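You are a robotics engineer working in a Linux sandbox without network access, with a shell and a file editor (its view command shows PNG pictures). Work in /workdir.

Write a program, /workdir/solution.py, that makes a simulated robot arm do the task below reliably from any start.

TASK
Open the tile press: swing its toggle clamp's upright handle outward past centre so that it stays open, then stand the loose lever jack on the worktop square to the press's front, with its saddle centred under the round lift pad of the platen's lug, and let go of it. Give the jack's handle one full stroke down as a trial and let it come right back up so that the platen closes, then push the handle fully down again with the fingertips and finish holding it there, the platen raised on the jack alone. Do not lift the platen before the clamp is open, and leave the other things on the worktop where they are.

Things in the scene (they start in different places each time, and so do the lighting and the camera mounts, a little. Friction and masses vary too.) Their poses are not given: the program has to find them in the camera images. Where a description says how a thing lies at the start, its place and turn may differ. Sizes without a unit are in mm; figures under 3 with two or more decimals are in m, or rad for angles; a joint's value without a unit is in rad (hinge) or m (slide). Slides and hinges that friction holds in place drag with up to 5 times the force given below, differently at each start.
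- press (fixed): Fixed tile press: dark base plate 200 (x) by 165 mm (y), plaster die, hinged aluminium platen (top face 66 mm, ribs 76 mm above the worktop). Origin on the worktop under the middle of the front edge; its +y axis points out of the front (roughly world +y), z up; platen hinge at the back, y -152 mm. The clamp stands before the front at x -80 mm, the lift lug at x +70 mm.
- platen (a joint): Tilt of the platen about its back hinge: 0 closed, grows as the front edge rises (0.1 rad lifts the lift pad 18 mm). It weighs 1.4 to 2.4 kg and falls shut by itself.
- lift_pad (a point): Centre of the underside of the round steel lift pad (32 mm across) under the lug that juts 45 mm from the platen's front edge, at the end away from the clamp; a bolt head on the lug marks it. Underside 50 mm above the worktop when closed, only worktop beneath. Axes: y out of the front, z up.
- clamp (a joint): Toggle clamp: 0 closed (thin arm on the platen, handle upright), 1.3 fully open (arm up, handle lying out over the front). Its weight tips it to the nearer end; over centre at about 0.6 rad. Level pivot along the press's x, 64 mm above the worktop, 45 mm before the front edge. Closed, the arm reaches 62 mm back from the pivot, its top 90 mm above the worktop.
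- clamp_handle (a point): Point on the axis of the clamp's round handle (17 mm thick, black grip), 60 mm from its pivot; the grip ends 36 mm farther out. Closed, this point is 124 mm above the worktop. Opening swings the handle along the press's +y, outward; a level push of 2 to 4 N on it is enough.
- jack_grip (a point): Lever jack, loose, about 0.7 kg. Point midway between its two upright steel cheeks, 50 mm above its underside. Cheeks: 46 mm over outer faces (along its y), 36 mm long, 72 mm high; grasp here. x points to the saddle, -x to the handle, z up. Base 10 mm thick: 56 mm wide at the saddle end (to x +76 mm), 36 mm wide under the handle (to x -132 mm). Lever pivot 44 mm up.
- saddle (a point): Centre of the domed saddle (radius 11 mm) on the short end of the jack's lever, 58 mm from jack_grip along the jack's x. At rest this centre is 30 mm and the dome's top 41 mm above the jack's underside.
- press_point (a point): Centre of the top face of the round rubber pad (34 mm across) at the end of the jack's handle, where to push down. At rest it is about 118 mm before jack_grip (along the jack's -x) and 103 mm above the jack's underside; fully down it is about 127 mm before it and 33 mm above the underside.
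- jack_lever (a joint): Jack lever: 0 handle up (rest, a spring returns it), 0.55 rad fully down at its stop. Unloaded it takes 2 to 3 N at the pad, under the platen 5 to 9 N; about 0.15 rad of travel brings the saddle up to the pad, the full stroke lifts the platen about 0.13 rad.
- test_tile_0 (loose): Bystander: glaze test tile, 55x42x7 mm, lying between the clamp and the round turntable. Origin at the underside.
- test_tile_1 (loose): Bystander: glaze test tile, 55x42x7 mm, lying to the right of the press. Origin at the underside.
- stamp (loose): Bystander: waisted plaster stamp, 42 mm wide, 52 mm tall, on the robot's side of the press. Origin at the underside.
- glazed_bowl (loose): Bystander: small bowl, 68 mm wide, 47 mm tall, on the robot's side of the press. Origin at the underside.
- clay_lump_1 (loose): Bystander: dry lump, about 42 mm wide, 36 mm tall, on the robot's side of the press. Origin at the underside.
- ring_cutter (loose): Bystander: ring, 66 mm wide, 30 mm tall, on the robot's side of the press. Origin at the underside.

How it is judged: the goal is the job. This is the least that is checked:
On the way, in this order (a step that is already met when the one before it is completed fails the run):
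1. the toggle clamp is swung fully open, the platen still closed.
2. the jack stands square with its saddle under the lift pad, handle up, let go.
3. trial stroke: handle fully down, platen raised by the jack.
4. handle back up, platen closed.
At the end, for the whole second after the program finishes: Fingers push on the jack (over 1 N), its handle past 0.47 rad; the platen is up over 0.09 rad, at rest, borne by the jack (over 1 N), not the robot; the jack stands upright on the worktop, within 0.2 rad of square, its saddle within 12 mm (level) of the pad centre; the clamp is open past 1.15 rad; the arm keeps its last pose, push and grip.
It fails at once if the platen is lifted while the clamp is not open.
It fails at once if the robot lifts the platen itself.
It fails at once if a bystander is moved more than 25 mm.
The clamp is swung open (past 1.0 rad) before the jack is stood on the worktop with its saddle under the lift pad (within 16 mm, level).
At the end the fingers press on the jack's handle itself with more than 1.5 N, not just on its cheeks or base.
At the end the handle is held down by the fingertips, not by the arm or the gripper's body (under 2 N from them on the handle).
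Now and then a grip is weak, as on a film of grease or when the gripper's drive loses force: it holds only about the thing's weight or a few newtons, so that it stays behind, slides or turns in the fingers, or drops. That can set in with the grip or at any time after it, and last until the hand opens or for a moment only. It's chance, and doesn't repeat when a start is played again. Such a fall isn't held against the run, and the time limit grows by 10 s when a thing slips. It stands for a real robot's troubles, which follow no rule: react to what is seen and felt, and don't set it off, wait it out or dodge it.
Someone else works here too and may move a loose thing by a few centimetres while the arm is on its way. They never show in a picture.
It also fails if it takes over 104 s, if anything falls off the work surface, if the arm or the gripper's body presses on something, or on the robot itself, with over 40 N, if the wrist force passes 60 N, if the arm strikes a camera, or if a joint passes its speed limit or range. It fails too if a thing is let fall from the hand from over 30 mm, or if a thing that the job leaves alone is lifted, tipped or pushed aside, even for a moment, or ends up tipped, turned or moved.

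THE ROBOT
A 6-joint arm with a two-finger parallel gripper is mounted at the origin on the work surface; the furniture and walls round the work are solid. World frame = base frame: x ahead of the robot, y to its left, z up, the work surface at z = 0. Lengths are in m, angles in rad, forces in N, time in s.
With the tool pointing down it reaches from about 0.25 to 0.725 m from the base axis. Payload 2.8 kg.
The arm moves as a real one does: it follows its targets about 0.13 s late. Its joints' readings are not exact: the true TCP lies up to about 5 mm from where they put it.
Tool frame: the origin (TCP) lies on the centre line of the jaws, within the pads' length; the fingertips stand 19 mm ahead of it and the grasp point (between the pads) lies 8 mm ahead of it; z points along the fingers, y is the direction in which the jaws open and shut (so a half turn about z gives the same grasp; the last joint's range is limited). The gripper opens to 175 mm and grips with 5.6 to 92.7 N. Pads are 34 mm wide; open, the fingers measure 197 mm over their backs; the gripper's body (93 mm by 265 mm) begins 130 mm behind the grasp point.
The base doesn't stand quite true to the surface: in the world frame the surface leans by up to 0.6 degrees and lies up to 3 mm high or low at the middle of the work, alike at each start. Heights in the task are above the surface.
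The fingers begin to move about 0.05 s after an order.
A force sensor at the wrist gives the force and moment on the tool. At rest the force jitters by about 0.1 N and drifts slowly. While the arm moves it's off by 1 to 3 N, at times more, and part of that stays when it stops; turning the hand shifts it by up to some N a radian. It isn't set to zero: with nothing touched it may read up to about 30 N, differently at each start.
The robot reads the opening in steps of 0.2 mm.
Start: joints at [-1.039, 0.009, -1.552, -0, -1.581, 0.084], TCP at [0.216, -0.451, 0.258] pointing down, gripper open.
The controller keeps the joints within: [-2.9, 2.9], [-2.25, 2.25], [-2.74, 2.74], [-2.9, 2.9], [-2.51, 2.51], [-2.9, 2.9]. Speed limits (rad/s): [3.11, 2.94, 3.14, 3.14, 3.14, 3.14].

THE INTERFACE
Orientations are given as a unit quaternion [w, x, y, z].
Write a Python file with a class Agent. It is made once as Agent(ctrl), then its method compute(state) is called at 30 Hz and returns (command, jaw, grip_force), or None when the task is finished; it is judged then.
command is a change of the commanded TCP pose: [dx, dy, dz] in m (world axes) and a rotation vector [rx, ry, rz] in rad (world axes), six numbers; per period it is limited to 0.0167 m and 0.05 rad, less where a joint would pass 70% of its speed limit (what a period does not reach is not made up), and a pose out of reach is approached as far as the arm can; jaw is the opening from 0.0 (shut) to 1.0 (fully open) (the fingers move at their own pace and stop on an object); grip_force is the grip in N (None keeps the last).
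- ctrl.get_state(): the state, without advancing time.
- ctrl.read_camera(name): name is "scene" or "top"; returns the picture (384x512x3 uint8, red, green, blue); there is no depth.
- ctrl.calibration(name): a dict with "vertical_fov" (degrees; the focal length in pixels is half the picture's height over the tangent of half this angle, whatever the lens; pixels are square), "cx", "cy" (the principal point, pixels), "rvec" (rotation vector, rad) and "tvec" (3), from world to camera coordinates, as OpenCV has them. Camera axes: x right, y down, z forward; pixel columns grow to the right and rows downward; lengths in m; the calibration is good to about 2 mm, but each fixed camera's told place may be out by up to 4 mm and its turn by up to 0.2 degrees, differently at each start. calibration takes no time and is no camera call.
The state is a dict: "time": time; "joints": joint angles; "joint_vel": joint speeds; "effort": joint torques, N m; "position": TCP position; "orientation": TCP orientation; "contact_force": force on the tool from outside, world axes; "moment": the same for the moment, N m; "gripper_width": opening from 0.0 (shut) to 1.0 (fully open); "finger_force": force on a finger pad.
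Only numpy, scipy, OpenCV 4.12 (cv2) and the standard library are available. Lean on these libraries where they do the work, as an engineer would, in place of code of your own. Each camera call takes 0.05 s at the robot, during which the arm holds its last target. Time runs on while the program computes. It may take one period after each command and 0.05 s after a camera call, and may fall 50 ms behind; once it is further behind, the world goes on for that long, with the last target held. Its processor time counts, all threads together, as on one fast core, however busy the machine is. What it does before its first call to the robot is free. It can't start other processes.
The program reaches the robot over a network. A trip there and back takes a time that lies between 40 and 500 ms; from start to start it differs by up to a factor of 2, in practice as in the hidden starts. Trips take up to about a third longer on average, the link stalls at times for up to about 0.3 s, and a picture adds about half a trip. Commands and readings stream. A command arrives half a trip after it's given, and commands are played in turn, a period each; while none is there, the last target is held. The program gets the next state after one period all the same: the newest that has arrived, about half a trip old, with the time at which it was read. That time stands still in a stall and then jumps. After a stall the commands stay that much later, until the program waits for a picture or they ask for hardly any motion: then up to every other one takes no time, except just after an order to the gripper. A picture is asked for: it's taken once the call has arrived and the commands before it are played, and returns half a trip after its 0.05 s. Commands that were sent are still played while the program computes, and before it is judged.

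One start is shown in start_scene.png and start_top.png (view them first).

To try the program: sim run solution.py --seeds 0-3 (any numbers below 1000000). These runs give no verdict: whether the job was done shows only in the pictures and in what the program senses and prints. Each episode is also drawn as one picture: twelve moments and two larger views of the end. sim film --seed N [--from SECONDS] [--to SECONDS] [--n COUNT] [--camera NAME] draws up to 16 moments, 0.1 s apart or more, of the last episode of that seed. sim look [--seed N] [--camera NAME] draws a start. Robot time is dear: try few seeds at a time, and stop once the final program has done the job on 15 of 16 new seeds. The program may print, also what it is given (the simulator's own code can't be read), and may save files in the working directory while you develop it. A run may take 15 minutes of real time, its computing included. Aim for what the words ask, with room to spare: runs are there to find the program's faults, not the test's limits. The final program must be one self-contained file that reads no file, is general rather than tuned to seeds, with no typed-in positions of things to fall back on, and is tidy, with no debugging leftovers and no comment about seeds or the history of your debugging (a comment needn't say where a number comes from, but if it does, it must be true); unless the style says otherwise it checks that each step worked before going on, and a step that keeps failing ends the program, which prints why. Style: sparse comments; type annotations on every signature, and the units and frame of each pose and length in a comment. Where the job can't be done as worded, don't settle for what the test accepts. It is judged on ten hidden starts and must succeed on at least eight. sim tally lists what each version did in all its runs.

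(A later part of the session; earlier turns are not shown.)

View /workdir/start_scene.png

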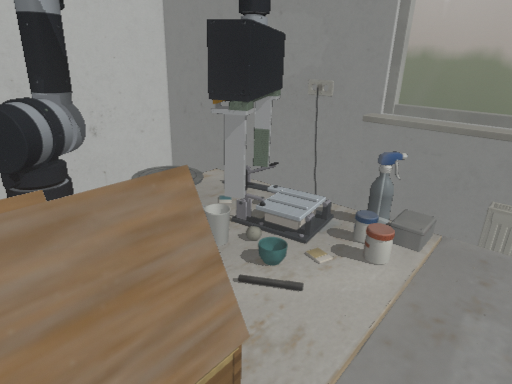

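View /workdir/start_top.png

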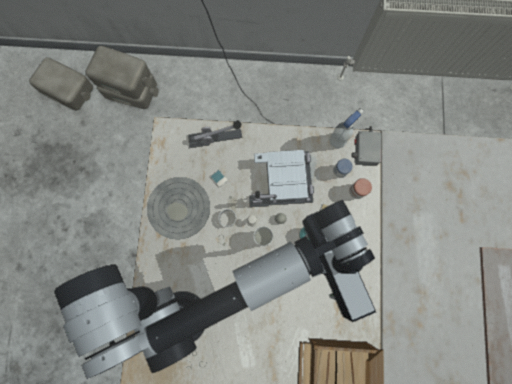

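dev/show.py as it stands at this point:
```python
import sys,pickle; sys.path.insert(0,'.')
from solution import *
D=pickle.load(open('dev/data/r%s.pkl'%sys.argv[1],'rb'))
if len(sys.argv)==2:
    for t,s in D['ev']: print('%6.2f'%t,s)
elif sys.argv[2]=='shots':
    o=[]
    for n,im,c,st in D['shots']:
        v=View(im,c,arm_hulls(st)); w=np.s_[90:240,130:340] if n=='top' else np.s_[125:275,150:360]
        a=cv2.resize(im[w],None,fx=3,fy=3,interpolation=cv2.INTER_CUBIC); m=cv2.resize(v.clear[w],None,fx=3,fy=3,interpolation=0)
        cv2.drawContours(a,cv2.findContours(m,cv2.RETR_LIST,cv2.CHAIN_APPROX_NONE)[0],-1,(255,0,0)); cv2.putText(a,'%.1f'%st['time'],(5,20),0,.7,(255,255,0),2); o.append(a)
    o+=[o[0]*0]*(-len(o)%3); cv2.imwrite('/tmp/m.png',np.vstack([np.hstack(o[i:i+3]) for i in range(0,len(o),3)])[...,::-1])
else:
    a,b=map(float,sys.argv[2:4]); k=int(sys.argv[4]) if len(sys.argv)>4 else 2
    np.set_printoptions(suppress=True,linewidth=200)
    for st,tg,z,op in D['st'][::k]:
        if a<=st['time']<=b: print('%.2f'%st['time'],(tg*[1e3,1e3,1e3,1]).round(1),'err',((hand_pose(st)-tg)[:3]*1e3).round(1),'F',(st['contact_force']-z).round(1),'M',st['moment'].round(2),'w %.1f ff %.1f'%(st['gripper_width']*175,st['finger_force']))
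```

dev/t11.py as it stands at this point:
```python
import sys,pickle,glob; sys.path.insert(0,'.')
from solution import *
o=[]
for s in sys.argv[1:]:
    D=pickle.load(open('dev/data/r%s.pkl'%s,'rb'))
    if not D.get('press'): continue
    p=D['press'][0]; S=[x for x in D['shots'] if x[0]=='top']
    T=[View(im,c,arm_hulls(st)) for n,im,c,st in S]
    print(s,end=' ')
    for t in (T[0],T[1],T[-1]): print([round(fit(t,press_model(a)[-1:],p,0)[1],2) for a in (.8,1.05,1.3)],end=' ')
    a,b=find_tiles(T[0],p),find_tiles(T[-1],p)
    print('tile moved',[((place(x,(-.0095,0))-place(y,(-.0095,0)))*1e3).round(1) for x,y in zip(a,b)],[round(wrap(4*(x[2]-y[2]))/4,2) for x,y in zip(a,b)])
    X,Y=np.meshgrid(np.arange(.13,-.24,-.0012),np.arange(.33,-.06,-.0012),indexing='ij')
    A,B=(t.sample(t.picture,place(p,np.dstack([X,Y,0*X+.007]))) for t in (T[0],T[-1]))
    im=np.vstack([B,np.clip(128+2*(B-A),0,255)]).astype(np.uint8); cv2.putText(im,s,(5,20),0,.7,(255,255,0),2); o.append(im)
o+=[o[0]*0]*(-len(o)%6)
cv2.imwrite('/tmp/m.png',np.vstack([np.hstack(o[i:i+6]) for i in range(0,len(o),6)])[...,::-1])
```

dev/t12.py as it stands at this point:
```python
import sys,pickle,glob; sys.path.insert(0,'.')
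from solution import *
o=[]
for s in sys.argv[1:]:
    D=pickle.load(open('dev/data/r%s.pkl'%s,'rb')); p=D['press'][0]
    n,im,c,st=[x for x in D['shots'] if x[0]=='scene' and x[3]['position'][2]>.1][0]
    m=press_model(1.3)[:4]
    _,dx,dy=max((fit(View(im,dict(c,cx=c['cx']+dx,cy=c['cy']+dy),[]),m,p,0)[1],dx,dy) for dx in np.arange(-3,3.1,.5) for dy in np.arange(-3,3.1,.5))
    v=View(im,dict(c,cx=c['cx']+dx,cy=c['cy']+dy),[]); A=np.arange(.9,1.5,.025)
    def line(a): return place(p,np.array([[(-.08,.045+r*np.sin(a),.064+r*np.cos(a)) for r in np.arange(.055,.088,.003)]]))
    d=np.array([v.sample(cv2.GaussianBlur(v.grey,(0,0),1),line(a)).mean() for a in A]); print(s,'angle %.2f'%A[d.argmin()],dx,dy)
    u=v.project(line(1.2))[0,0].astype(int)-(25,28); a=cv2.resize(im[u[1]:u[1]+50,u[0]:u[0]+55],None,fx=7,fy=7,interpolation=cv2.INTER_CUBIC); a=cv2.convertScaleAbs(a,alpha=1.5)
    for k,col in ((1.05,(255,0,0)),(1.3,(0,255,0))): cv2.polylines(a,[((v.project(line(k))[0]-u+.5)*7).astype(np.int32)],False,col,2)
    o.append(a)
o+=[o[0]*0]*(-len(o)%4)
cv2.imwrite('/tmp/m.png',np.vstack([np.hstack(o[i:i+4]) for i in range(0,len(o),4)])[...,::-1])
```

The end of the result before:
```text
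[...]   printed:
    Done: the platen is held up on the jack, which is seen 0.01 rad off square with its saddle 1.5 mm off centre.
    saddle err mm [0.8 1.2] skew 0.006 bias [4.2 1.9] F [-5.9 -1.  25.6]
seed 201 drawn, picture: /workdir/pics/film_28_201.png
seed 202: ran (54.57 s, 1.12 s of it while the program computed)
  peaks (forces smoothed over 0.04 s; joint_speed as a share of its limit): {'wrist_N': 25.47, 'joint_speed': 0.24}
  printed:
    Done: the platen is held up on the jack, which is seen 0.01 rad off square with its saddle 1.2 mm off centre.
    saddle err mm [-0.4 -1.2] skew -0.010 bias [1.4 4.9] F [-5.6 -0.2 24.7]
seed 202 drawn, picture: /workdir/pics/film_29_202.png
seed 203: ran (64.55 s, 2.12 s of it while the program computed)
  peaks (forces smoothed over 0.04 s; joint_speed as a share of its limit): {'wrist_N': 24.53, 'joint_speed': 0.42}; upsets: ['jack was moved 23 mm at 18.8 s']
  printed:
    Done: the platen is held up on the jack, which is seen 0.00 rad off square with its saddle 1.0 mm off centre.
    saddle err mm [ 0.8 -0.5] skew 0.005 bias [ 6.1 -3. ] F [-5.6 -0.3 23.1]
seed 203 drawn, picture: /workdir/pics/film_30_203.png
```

```bash
cd /workdir; python3 dev/show.py 203 | grep -v 'goal\|carry\|pinch' | sed -n 4,45p; grep -n '^def \|^class \|    def ' solution.py | awk -F'[ (]+' '{printf "%s%s ",$1,($2=="def"?$3:$2)}'; echo; python3 -m pyflakes solution.py; python3 dev/t11.py 200 201 202 203; python3 dev/t12.py 200 201 202 203
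```

View /workdir/pics/film_30_203.png

```text
  0.00 > open_clamp
  0.00 > clear_swing
  0.00 < clear_swing  [ 0.2165 -0.4506  0.2382 -1.123 ] F [-12.2  22.7   7.8]
 13.22 > see_jack
 16.68 track_jack [ 0.622   0.0373 -1.6261] 0.8056 cpu 0.30
 16.68 < see_jack  [ 0.6217  0.1771  0.19   -1.6276] F [-0.1  0.5  0.1]
 16.68 < open_clamp  [ 0.6217  0.1771  0.19   -1.6276] F [-0.1  0.5  0.1]
 16.68 > stand_jack
 16.68 > bring_in
 16.68 > fetch
 16.68 > hover
 19.72 track_jack [ 0.6125  0.0576 -1.6388] 0.7532 cpu 0.28
 19.72 bias [ 0.0034 -0.003 ]
 20.42 < hover False [ 0.6254  0.0343  0.128  -1.6261] F [-0.   0.3  0.2]
 20.42 > see_jack
 22.20 track_jack [ 0.6111  0.0571 -1.6244] 0.7433 cpu 0.30
 22.20 < see_jack  [ 0.6254  0.1743  0.19   -1.6261] F [ 0.1  0.3 -0.1]
 22.20 > hover
 24.61 track_jack [ 0.6136  0.0589 -1.6259] 0.6442 cpu 0.32
 24.61 bias [ 0.004  -0.0028]
 25.18 < hover True [ 0.6151  0.0542  0.128  -1.6244] F [ 0.   0.5 -0. ]
 25.18 > grasp
 25.18 > reach_down
 29.86 < reach_down  [ 0.6151  0.0542  0.036  -1.6244] F [0.2 0.1 0.1]
 31.68 < grasp  [ 0.6151  0.0542  0.052  -1.6244] F [-0.1 -0.1 -0.1]
 36.58 < fetch  [ 0.6525 -0.1528  0.0355 -1.6485] F [-2.2  1.  12.9]
 36.58 track_jack [ 0.6472 -0.1471 -1.6484] 0.8809 cpu 0.07
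 36.58 bias [ 0.0055 -0.0029]
 38.11 > slide_in
 42.27 < slide_in  [ 0.6496 -0.2102  0.0355 -1.6485] F [ 0.1 -0.2  0.1]
 42.27 < bring_in  [ 0.6496 -0.2102  0.0355 -1.6485] F [ 0.1 -0.2  0.1]
 42.27 > let_go
 43.56 < let_go  [ 0.6496 -0.2102  0.128  -1.6485] F [0.7 1.2 6.8]
 43.56 > see_jack
 45.32 track_jack [ 0.6436 -0.2058 -1.6469] 0.7789 cpu 0.26
 45.32 < see_jack  [ 0.6629 -0.0381  0.128  -1.6484] F [-0.1 -0.2  6.9]
 45.32 bias [ 0.0061 -0.003 ]
 45.32 < stand_jack  [ 0.6629 -0.0381  0.128  -1.6484] F [-0.1 -0.2  6.9]
 45.32 > stroke
 52.41 platen_tilt 0.14 cpu 0.02
 52.41 < stroke 0.0349 [ 0.6595 -0.0797  0.0316 -1.6469] F [-5.2  2.3 23.7]
 52.41 > let_up
47:classFailure 51:classSetback 57:defwrap 61:defplace 69:deflocal 74:defshifted 79:defbox 85:defdisc 91:defhinged 97:defjack_model 107:defpress_model 123:defgripper_model 135:defhand_pose 141:defarm_hulls 155:classView: 158:__init__ 168:hide 175:project 180:ground 185:sample 190:plan 195:defdraw 207:defedges 212:deffit 225:painted 251:defmarks 268:deflocate 293:defblack_spots 301:deffind_press 307:deffind_jack 313:deftrack_jack 320:defroundness 332:deffind_turntable 341:deffind_tiles 360:deffind_stamp 368:defplaten_tilt 385:defoutline 391:deffingers 401:defblock 409:defnearest 413:defclearance 423:defhand_yaws 430:classLayout: 433:__init__ 455:flat 459:tall 463:update_tiles 472:jack_in_swing 475:square 479:goal 493:entry 503:parking 511:opening 517:tucked_in 521:way_out 532:route 536:curves 542:cost 558:carry 572:classArm: 575:__init__ 584:sense 590:pose 596:width 600:force 604:unloading 609:tare 612:look 616:step 621:hold 630:settle 632:arrived 640:move 665:at_height 669:travel 674:feel 676:touching 684:jaws 692:classAgent: 693:__init__ 702:compute 710:job 725:report 734:hand_over 740:jack_placed 748:see_jack 775:hover 793:tilt 799:open_clamp 824:clear_swing 840:reach_down 858:pinch 869:grasp 881:drag_out 896:lost_grip 900:fetch 934:slide_in 951:bring_in 973:learn 978:nudge 987:let_go 996:stand_jack 1018:arc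 1024:stroke 1041:let_up 
200 [0.04, 0.0, 0.06] [0.08, 0.68, 0.76] [0.08, 0.68, 0.76] tile moved [array([ 0.2, -0.1])] [np.float64(-0.03)]
201 [0.05, 0.07, 0.0] [0.05, 0.64, 0.74] [0.05, 0.64, 0.73] tile moved [array([-0.2, -0.5])] [np.float64(0.03)]
202 [0.02, 0.0, 0.02] [0.1, 0.67, 0.39] [0.1, 0.67, 0.4] tile moved [array([-0.1,  0.1])] [np.float64(0.01)]
203 [0.06, 0.01, 0.01] [0.03, 0.31, 0.75] [0.03, 0.32, 0.74] tile moved [array([ 0.2, -0.6])] [np.float64(-0.05)]
200 angle 1.33 -1.0 -1.5
201 angle 1.28 1.0 0.5
202 angle 1.28 -1.5 2.0
203 angle 1.35 3.0 -0.5
```

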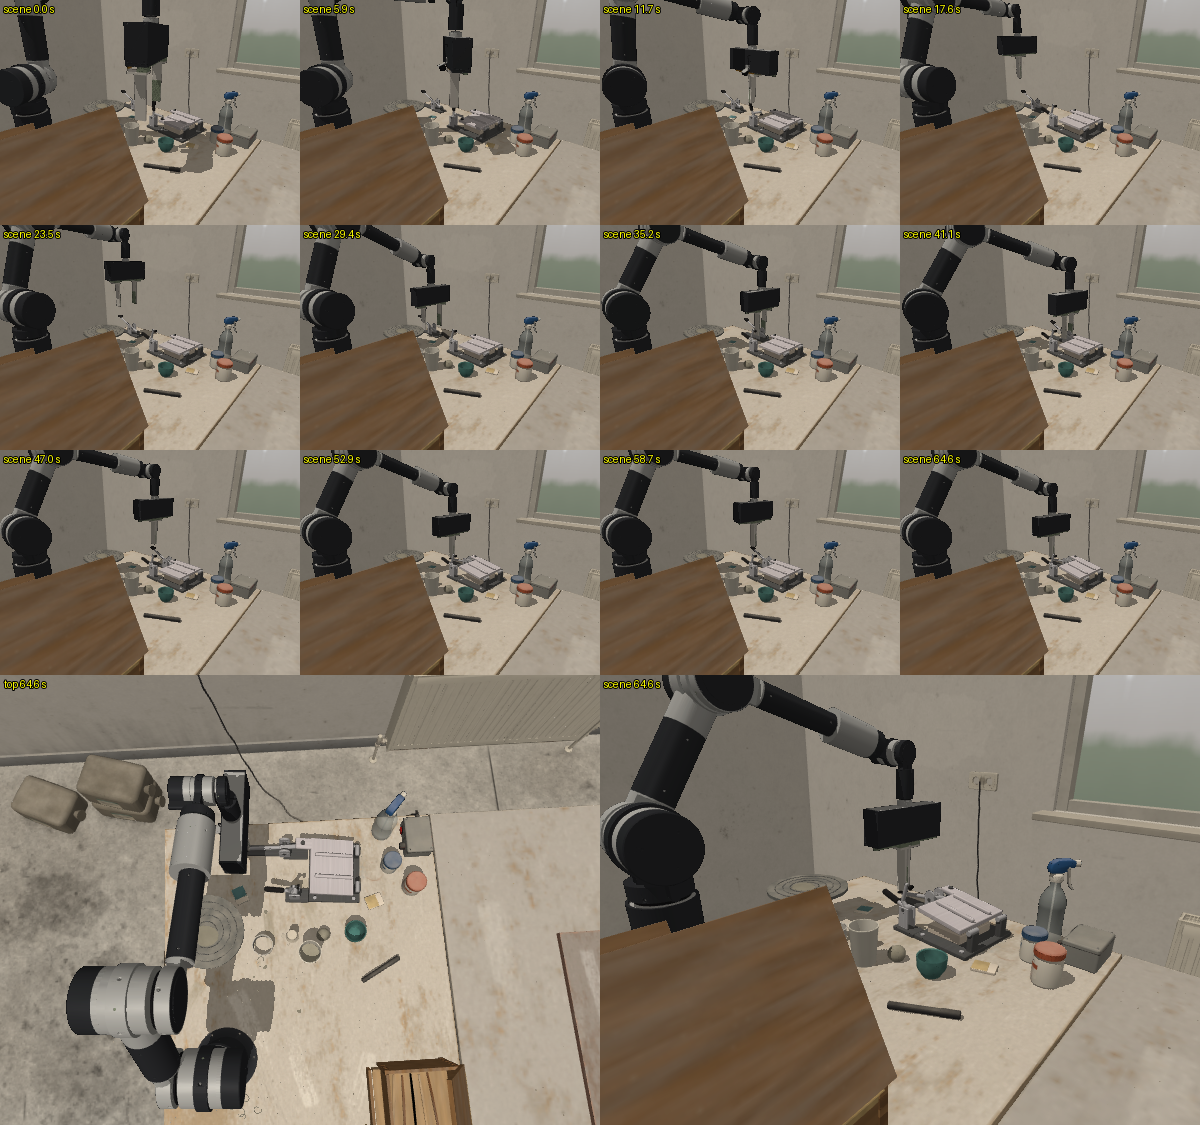

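```bash
cd /workdir && python3 dev/show.py 203 | head -60; python3 dev/show.py 203 0 13 6 | head -80
```

```bash
cd /workdir && sed -n 1,560p solution.py
```

```bash
cd /workdir && sed -n 560,1060p solution.py
```

```text
  0.00 find_press [ 0.5686 -0.28   -0.0776] 0.5628 cpu 1.07
  0.00 find_jack [ 0.6217  0.0371 -1.6276] 0.8643 cpu 2.70
  0.00 find_stamp [] cpu 0.13
  0.00 > open_clamp
  0.00 > clear_swing
  0.00 < clear_swing  [ 0.2165 -0.4506  0.2382 -1.123 ] F [-12.2  22.7   7.8]
 13.22 > see_jack
 16.68 track_jack [ 0.622   0.0373 -1.6261] 0.8056 cpu 0.30
 16.68 < see_jack  [ 0.6217  0.1771  0.19   -1.6276] F [-0.1  0.5  0.1]
 16.68 < open_clamp  [ 0.6217  0.1771  0.19   -1.6276] F [-0.1  0.5  0.1]
 16.68 > stand_jack
 16.68 goal [ 0.6442 -0.2046 -1.6484] cpu 0.02
 16.68 > bring_in
 16.68 > fetch
 16.68 goal [ 0.6442 -0.2046 -1.6484] cpu 0.02
 16.68 carry -1.6261 cpu 0.13
 16.68 > hover
 19.72 track_jack [ 0.6125  0.0576 -1.6388] 0.7532 cpu 0.28
 19.72 bias [ 0.0034 -0.003 ]
 20.42 < hover False [ 0.6254  0.0343  0.128  -1.6261] F [-0.   0.3  0.2]
 20.42 > see_jack
 22.20 track_jack [ 0.6111  0.0571 -1.6244] 0.7433 cpu 0.30
 22.20 < see_jack  [ 0.6254  0.1743  0.19   -1.6261] F [ 0.1  0.3 -0.1]
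 22.20 goal [ 0.6442 -0.2046 -1.6484] cpu 0.02
 22.20 carry -1.6244 cpu 0.11
 22.20 > hover
 24.61 track_jack [ 0.6136  0.0589 -1.6259] 0.6442 cpu 0.32
 24.61 bias [ 0.004  -0.0028]
 25.18 < hover True [ 0.6151  0.0542  0.128  -1.6244] F [ 0.   0.5 -0. ]
 25.18 > grasp
 25.18 > reach_down
 29.86 < reach_down  [ 0.6151  0.0542  0.036  -1.6244] F [0.2 0.1 0.1]
 29.86 > pinch
 30.73 < pinch  [ 0.6151  0.0542  0.036  -1.6244] F [0.9 0.2 0.8]
 31.68 < grasp  [ 0.6151  0.0542  0.052  -1.6244] F [-0.1 -0.1 -0.1]
 36.58 < fetch  [ 0.6525 -0.1528  0.0355 -1.6485] F [-2.2  1.  12.9]
 36.58 track_jack [ 0.6472 -0.1471 -1.6484] 0.8809 cpu 0.07
 36.58 bias [ 0.0055 -0.0029]
 38.11 goal [ 0.6442 -0.2046 -1.6484] cpu 0.02
 38.11 > slide_in
 42.27 < slide_in  [ 0.6496 -0.2102  0.0355 -1.6485] F [ 0.1 -0.2  0.1]
 42.27 < bring_in  [ 0.6496 -0.2102  0.0355 -1.6485] F [ 0.1 -0.2  0.1]
 42.27 > let_go
 43.56 < let_go  [ 0.6496 -0.2102  0.128  -1.6485] F [0.7 1.2 6.8]
 43.56 > see_jack
 45.32 track_jack [ 0.6436 -0.2058 -1.6469] 0.7789 cpu 0.26
 45.32 < see_jack  [ 0.6629 -0.0381  0.128  -1.6484] F [-0.1 -0.2  6.9]
 45.32 bias [ 0.0061 -0.003 ]
 45.32 goal [ 0.6442 -0.2046 -1.6484] cpu 0.02
 45.32 < stand_jack  [ 0.6629 -0.0381  0.128  -1.6484] F [-0.1 -0.2  6.9]
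 45.32 > stroke
 52.41 platen_tilt 0.14 cpu 0.02
 52.41 < stroke 0.0349 [ 0.6595 -0.0797  0.0316 -1.6469] F [-5.2  2.3 23.7]
 52.41 > let_up
 54.27 > see_jack
 55.58 track_jack [ 0.6433 -0.2053 -1.6436] 0.7727 cpu 0.28
 55.58 < see_jack  [ 0.6626 -0.0393  0.128  -1.6469] F [ 0.1 -0.1 -0.1]
 55.58 platen_tilt 0.0 cpu 0.01
 55.58 < let_up  [ 0.6626 -0.0393  0.128  -1.6469] F [ 0.1 -0.1 -0.1]
 55.58 goal [ 0.6442 -0.2046 -1.6484] cpu 0.01
0.00 [ 217.  -450.2  238.2   -1.1] err [-0.6 -0.4  0. ] F [-12.2  22.7   7.8] M [-0.65 -0.54  0.51] w 175.0 ff 0.0
1.70 [ 217.  -450.2  238.2   -1.1] err [-0.5 -0.4  0.1] F [-12.3  22.6   7.8] M [-0.66 -0.54  0.51] w 175.0 ff 0.0
1.87 [ 217.  -450.2  238.2   -1.1] err [-0.5 -0.4  0.1] F [-12.2  22.6   7.7] M [-0.66 -0.53  0.51] w 153.7 ff 0.0
2.10 [ 217.  -450.2  238.2   -1.1] err [-0.5 -0.4  0.1] F [-12.2  22.6   7.5] M [-0.67 -0.53  0.51] w 95.3 ff 0.0
2.28 [ 217.  -450.2  238.2   -1.1] err [-0.1 -0.2  0.1] F [-12.2  22.6   7.6] M [-0.66 -0.54  0.51] w 49.0 ff 0.0
2.50 [ 217.  -450.2  238.2   -1.1] err [ 0.  -0.1  0.1] F [-12.3  22.5   7.7] M [-0.65 -0.53  0.51] w 2.7 ff 0.0
2.68 [ 217.2 -450.1  238.2   -1.1] err [-0.1 -0.2  0.2] F [-0.1  0.   0.1] M [-0.66 -0.53  0.51] w 0.5 ff 0.0
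2.89 [ 222.2 -446.8  236.4   -1.1] err [-5.1 -3.6  2.2] F [ 0.1 -0.  -0.1] M [-0.66 -0.54  0.51] w 0.5 ff 0.0
3.08 [ 232.4 -440.1  232.9   -1.1] err [-14.6 -10.    5.9] F [-0.1  0.2 -0.1] M [-0.66 -0.52  0.5 ] w 0.5 ff 0.0
3.26 [ 242.9 -433.1  229.3   -1. ] err [-21.3 -14.3   8.7] F [-0.2  0.6  0.5] M [-0.68 -0.49  0.51] w 0.5 ff 0.0
3.50 [ 252.8 -426.6  225.9   -1. ] err [-19.3 -12.7   7.2] F [-0.2 -1.   0.8] M [-0.65 -0.53  0.51] w 0.5 ff 0.0
3.55 [ 259.7 -422.1  223.5   -1. ] err [-23.4 -15.5   8.6] F [-1.1 -0.7  0.4] M [-0.64 -0.53  0.51] w 0.5 ff 0.0
3.88 [ 267.1 -417.2  220.9   -0.9] err [-17.8 -11.8   6.5] F [0.2 0.1 0.1] M [-0.61 -0.56  0.51] w 0.5 ff 0.0
4.08 [ 276.1 -411.2  217.8   -0.9] err [-22.2 -14.8   7.9] F [0.8 0.7 0.8] M [-0.64 -0.53  0.51] w 0.5 ff 0.0
4.30 [ 283.2 -406.5  215.3   -0.9] err [-22.8 -15.2   8.2] F [-1.  -0.6  0.1] M [-0.66 -0.47  0.53] w 0.5 ff 0.0
4.50 [ 290.5 -401.7  212.8   -0.8] err [-21.3 -14.1   7.6] F [ 0.8 -0.1  0.2] M [-0.63 -0.53  0.51] w 0.5 ff 0.0
4.70 [ 299.9 -395.4  209.5   -0.8] err [-21.9 -14.5   8. ] F [ 0.1  0.2 -0.3] M [-0.62 -0.52  0.51] w 0.5 ff 0.0
4.90 [ 306.9 -390.8  207.1   -0.8] err [-22.4 -15.    8.5] F [-0.5 -0.9  0.4] M [-0.61 -0.5   0.52] w 0.5 ff 0.0
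5.09 [ 313.7 -386.3  204.7   -0.8] err [-21.5 -14.5   8.8] F [-0.  -0.6 -0.4] M [-0.61 -0.51  0.51] w 0.5 ff 0.0
5.29 [ 322.5 -380.5  201.7   -0.7] err [-21.1 -14.1   8.5] F [-0.3 -0.2  0.1] M [-0.6  -0.54  0.52] w 0.5 ff 0.0
5.47 [ 329.7 -375.7  199.2   -0.7] err [-22.3 -14.9   8.3] F [0.6 0.  0.8] M [-0.62 -0.51  0.5 ] w 0.5 ff 0.0
5.67 [ 336.4 -371.3  196.9   -0.7] err [-22.1 -14.8   8. ] F [-0.8  0.2 -0.2] M [-0.61 -0.51  0.5 ] w 0.5 ff 0.0
5.89 [ 345.6 -365.2  193.7   -0.6] err [-21.6 -14.4   7.8] F [ 0.7  0.4 -0.3] M [-0.57 -0.55  0.49] w 0.5 ff 0.0
6.08 [ 353.1 -360.2  191.1   -0.6] err [-22.4 -14.9   8.1] F [ 0.4  1.1 -0.1] M [-0.59 -0.5   0.5 ] w 0.5 ff 0.0
6.30 [ 360.2 -355.5  188.6   -0.6] err [-22.1 -14.7   8. ] F [-1.   0.5 -0.2] M [-0.61 -0.48  0.51] w 0.5 ff 0.0
6.48 [ 368.1 -350.4  185.9   -0.5] err [-21.5 -14.3   7.7] F [ 1.  -0.9 -1.6] M [-0.59 -0.51  0.49] w 0.5 ff 0.0
6.69 [ 376.3 -344.9  183.1   -0.5] err [-21.9 -14.4   7.8] F [-0.1 -0.7 -0.2] M [-0.57 -0.51  0.48] w 0.5 ff 0.0
6.86 [ 383.1 -340.4  180.7   -0.5] err [-23.1 -15.    7.9] F [-0.7  0.1 -0.3] M [-0.57 -0.51  0.48] w 0.5 ff 0.0
7.09 [ 391.3 -335.   177.9   -0.5] err [-22.5 -14.    6.9] F [ 0.9 -0.1 -0.9] M [-0.58 -0.5   0.48] w 0.5 ff 0.0
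7.26 [ 398.7 -330.1  175.3   -0.4] err [-22.9 -14.3   7.1] F [ 0.2 -0.4  0.2] M [-0.57 -0.5   0.48] w 0.5 ff 0.0
7.49 [ 407.  -324.6  172.5   -0.4] err [-22.5 -14.8   7.8] F [-0.5 -0.6 -0.9] M [-0.58 -0.47  0.47] w 0.5 ff 0.0
7.69 [ 414.6 -319.6  169.8   -0.4] err [-22.  -14.7   7.8] F [-0.2  0.   1.3] M [-0.56 -0.5   0.46] w 0.5 ff 0.0
7.88 [ 422.4 -314.4  167.1   -0.3] err [-22.2 -14.8   8. ] F [-0.3  0.   0.1] M [-0.57 -0.47  0.45] w 0.5 ff 0.0
8.10 [ 430.2 -309.2  164.4   -0.3] err [-21.7 -14.4   7.8] F [ 0.3  0.1 -0.6] M [-0.56 -0.46  0.43] w 0.5 ff 0.0
8.30 [ 438.2 -304.   161.6   -0.3] err [-21.9 -14.7   7.9] F [ 0.5 -0.   0.6] M [-0.56 -0.47  0.44] w 0.5 ff 0.0
8.49 [ 445.1 -299.4  159.2   -0.2] err [-21.6 -14.4   7.7] F [-0.2  0.6  0.4] M [-0.56 -0.45  0.44] w 0.5 ff 0.0
8.69 [ 453.5 -293.9  156.4   -0.2] err [-22.  -14.7   7.9] F [ 0.8 -0.   0.6] M [-0.55 -0.45  0.41] w 0.5 ff 0.0
8.88 [ 461.3 -288.7  153.6   -0.2] err [-22.4 -14.9   8. ] F [-0.8  0.5 -0.1] M [-0.56 -0.46  0.4 ] w 0.5 ff 0.0
9.09 [ 468.6 -283.9  151.1   -0.2] err [-22.  -14.8   8. ] F [-0.3  0.2  0.7] M [-0.56 -0.43  0.39] w 0.5 ff 0.0
9.27 [ 476.1 -278.9  148.5   -0.1] err [-22.3 -14.9   8. ] F [-0.9 -0.6 -1.2] M [-0.56 -0.43  0.38] w 0.5 ff 0.0
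9.47 [ 484.3 -273.5  145.7   -0.1] err [-22.4 -14.9   8. ] F [-0.3  0.9  0.8] M [-0.55 -0.44  0.37] w 0.5 ff 0.0
9.67 [ 489.2 -270.3  144.    -0.1] err [-20.3 -13.6   7.3] F [-1.1  0.4  0.3] M [-0.56 -0.42  0.36] w 0.5 ff 0.0
9.89 [ 489.4 -267.1  144.    -0.1] err [-11.5 -10.8   4.2] F [ 0.4  0.2 -0.2] M [-0.55 -0.43  0.35] w 0.5 ff 0.0
10.05 [ 490.3 -256.2  144.    -0.1] err [ -6.2 -17.5   2. ] F [ 0.  -0.1 -0.1] M [-0.54 -0.43  0.34] w 0.5 ff 0.0
10.29 [ 490.7 -250.7  144.    -0.1] err [ -1.6 -19.4   0.2] F [-0.5 -0.8 -0.1] M [-0.57 -0.38  0.34] w 0.5 ff 0.0
10.45 [ 491.1 -245.7  144.2   -0.1] err [ -0.5 -18.7  -0.5] F [-0.7 -0.8  0.5] M [-0.57 -0.44  0.35] w 0.5 ff 0.0
10.69 [ 492.  -234.4  144.2   -0.1] err [ -1.1 -18.5   0.2] F [ 0.4  0.5 -0.5] M [-0.51 -0.42  0.33] w 0.5 ff 0.0
10.88 [ 492.3 -229.9  143.8   -0.1] err [ -1.2 -19.3   0.7] F [ 0.5 -1.3  1.2] M [-0.8  -0.47  0.32] w 0.5 ff 0.4
11.00 [ 492.6 -225.6  143.1   -0.1] err [ -1.4 -19.6   1.4] F [ 0.5 -1.5  1.4] M [-0.84 -0.56  0.34] w 0.5 ff 0.5
11.30 [ 493.4 -215.8  140.7   -0.1] err [ -1.3 -15.8   3.6] F [ 0.4 -0.4  0.1] M [-0.71 -0.41  0.32] w 0.5 ff 0.2
11.50 [ 493.9 -209.1  138.3   -0.1] err [ -1.5 -18.3   5.3] F [ 0.2 -0.5 -0.5] M [-0.69 -0.44  0.33] w 0.5 ff 0.2
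11.70 [ 494.3 -204.5  136.2   -0.1] err [ -1.4 -16.8   6.1] F [-0.5 -0.9 -0.7] M [-0.75 -0.39  0.34] w 0.5 ff 0.2
11.88 [ 494.9 -196.2  131.5   -0.1] err [ -1.3 -15.7   8.3] F [-0.3  0.3 -0.1] M [-0.59 -0.4   0.33] w 0.5 ff 0.1
12.08 [ 495.3 -191.3  128.    -0.1] err [ -1.3 -16.5  10. ] F [ 0.4 -0.5  0. ] M [-0.61 -0.37  0.33] w 0.5 ff 0.1
12.30 [ 495.7 -186.   123.6   -0.1] err [ -1.1 -14.9  10.7] F [-0.7 -0.4  0.9] M [-0.61 -0.38  0.33] w 0.5 ff 0.1
12.49 [ 496.2 -179.5  117.    -0.1] err [ -1.2 -13.6  12.7] F [ 0.8  0.7 -0.1] M [-0.51 -0.42  0.33] w 0.5 ff 0.0
12.69 [ 496.5 -176.2  112.9   -0.1] err [ -0.9 -13.2  13.7] F [ 0.9 -0.1  0.8] M [-0.57 -0.42  0.33] w 0.5 ff 0.0
12.89 [ 496.8 -171.8  106.4   -0.1] err [ -0.8 -11.   14.1] F [-0.6 -0.2  0.2] M [-0.53 -0.41  0.33] w 0.5 ff 0.0
```

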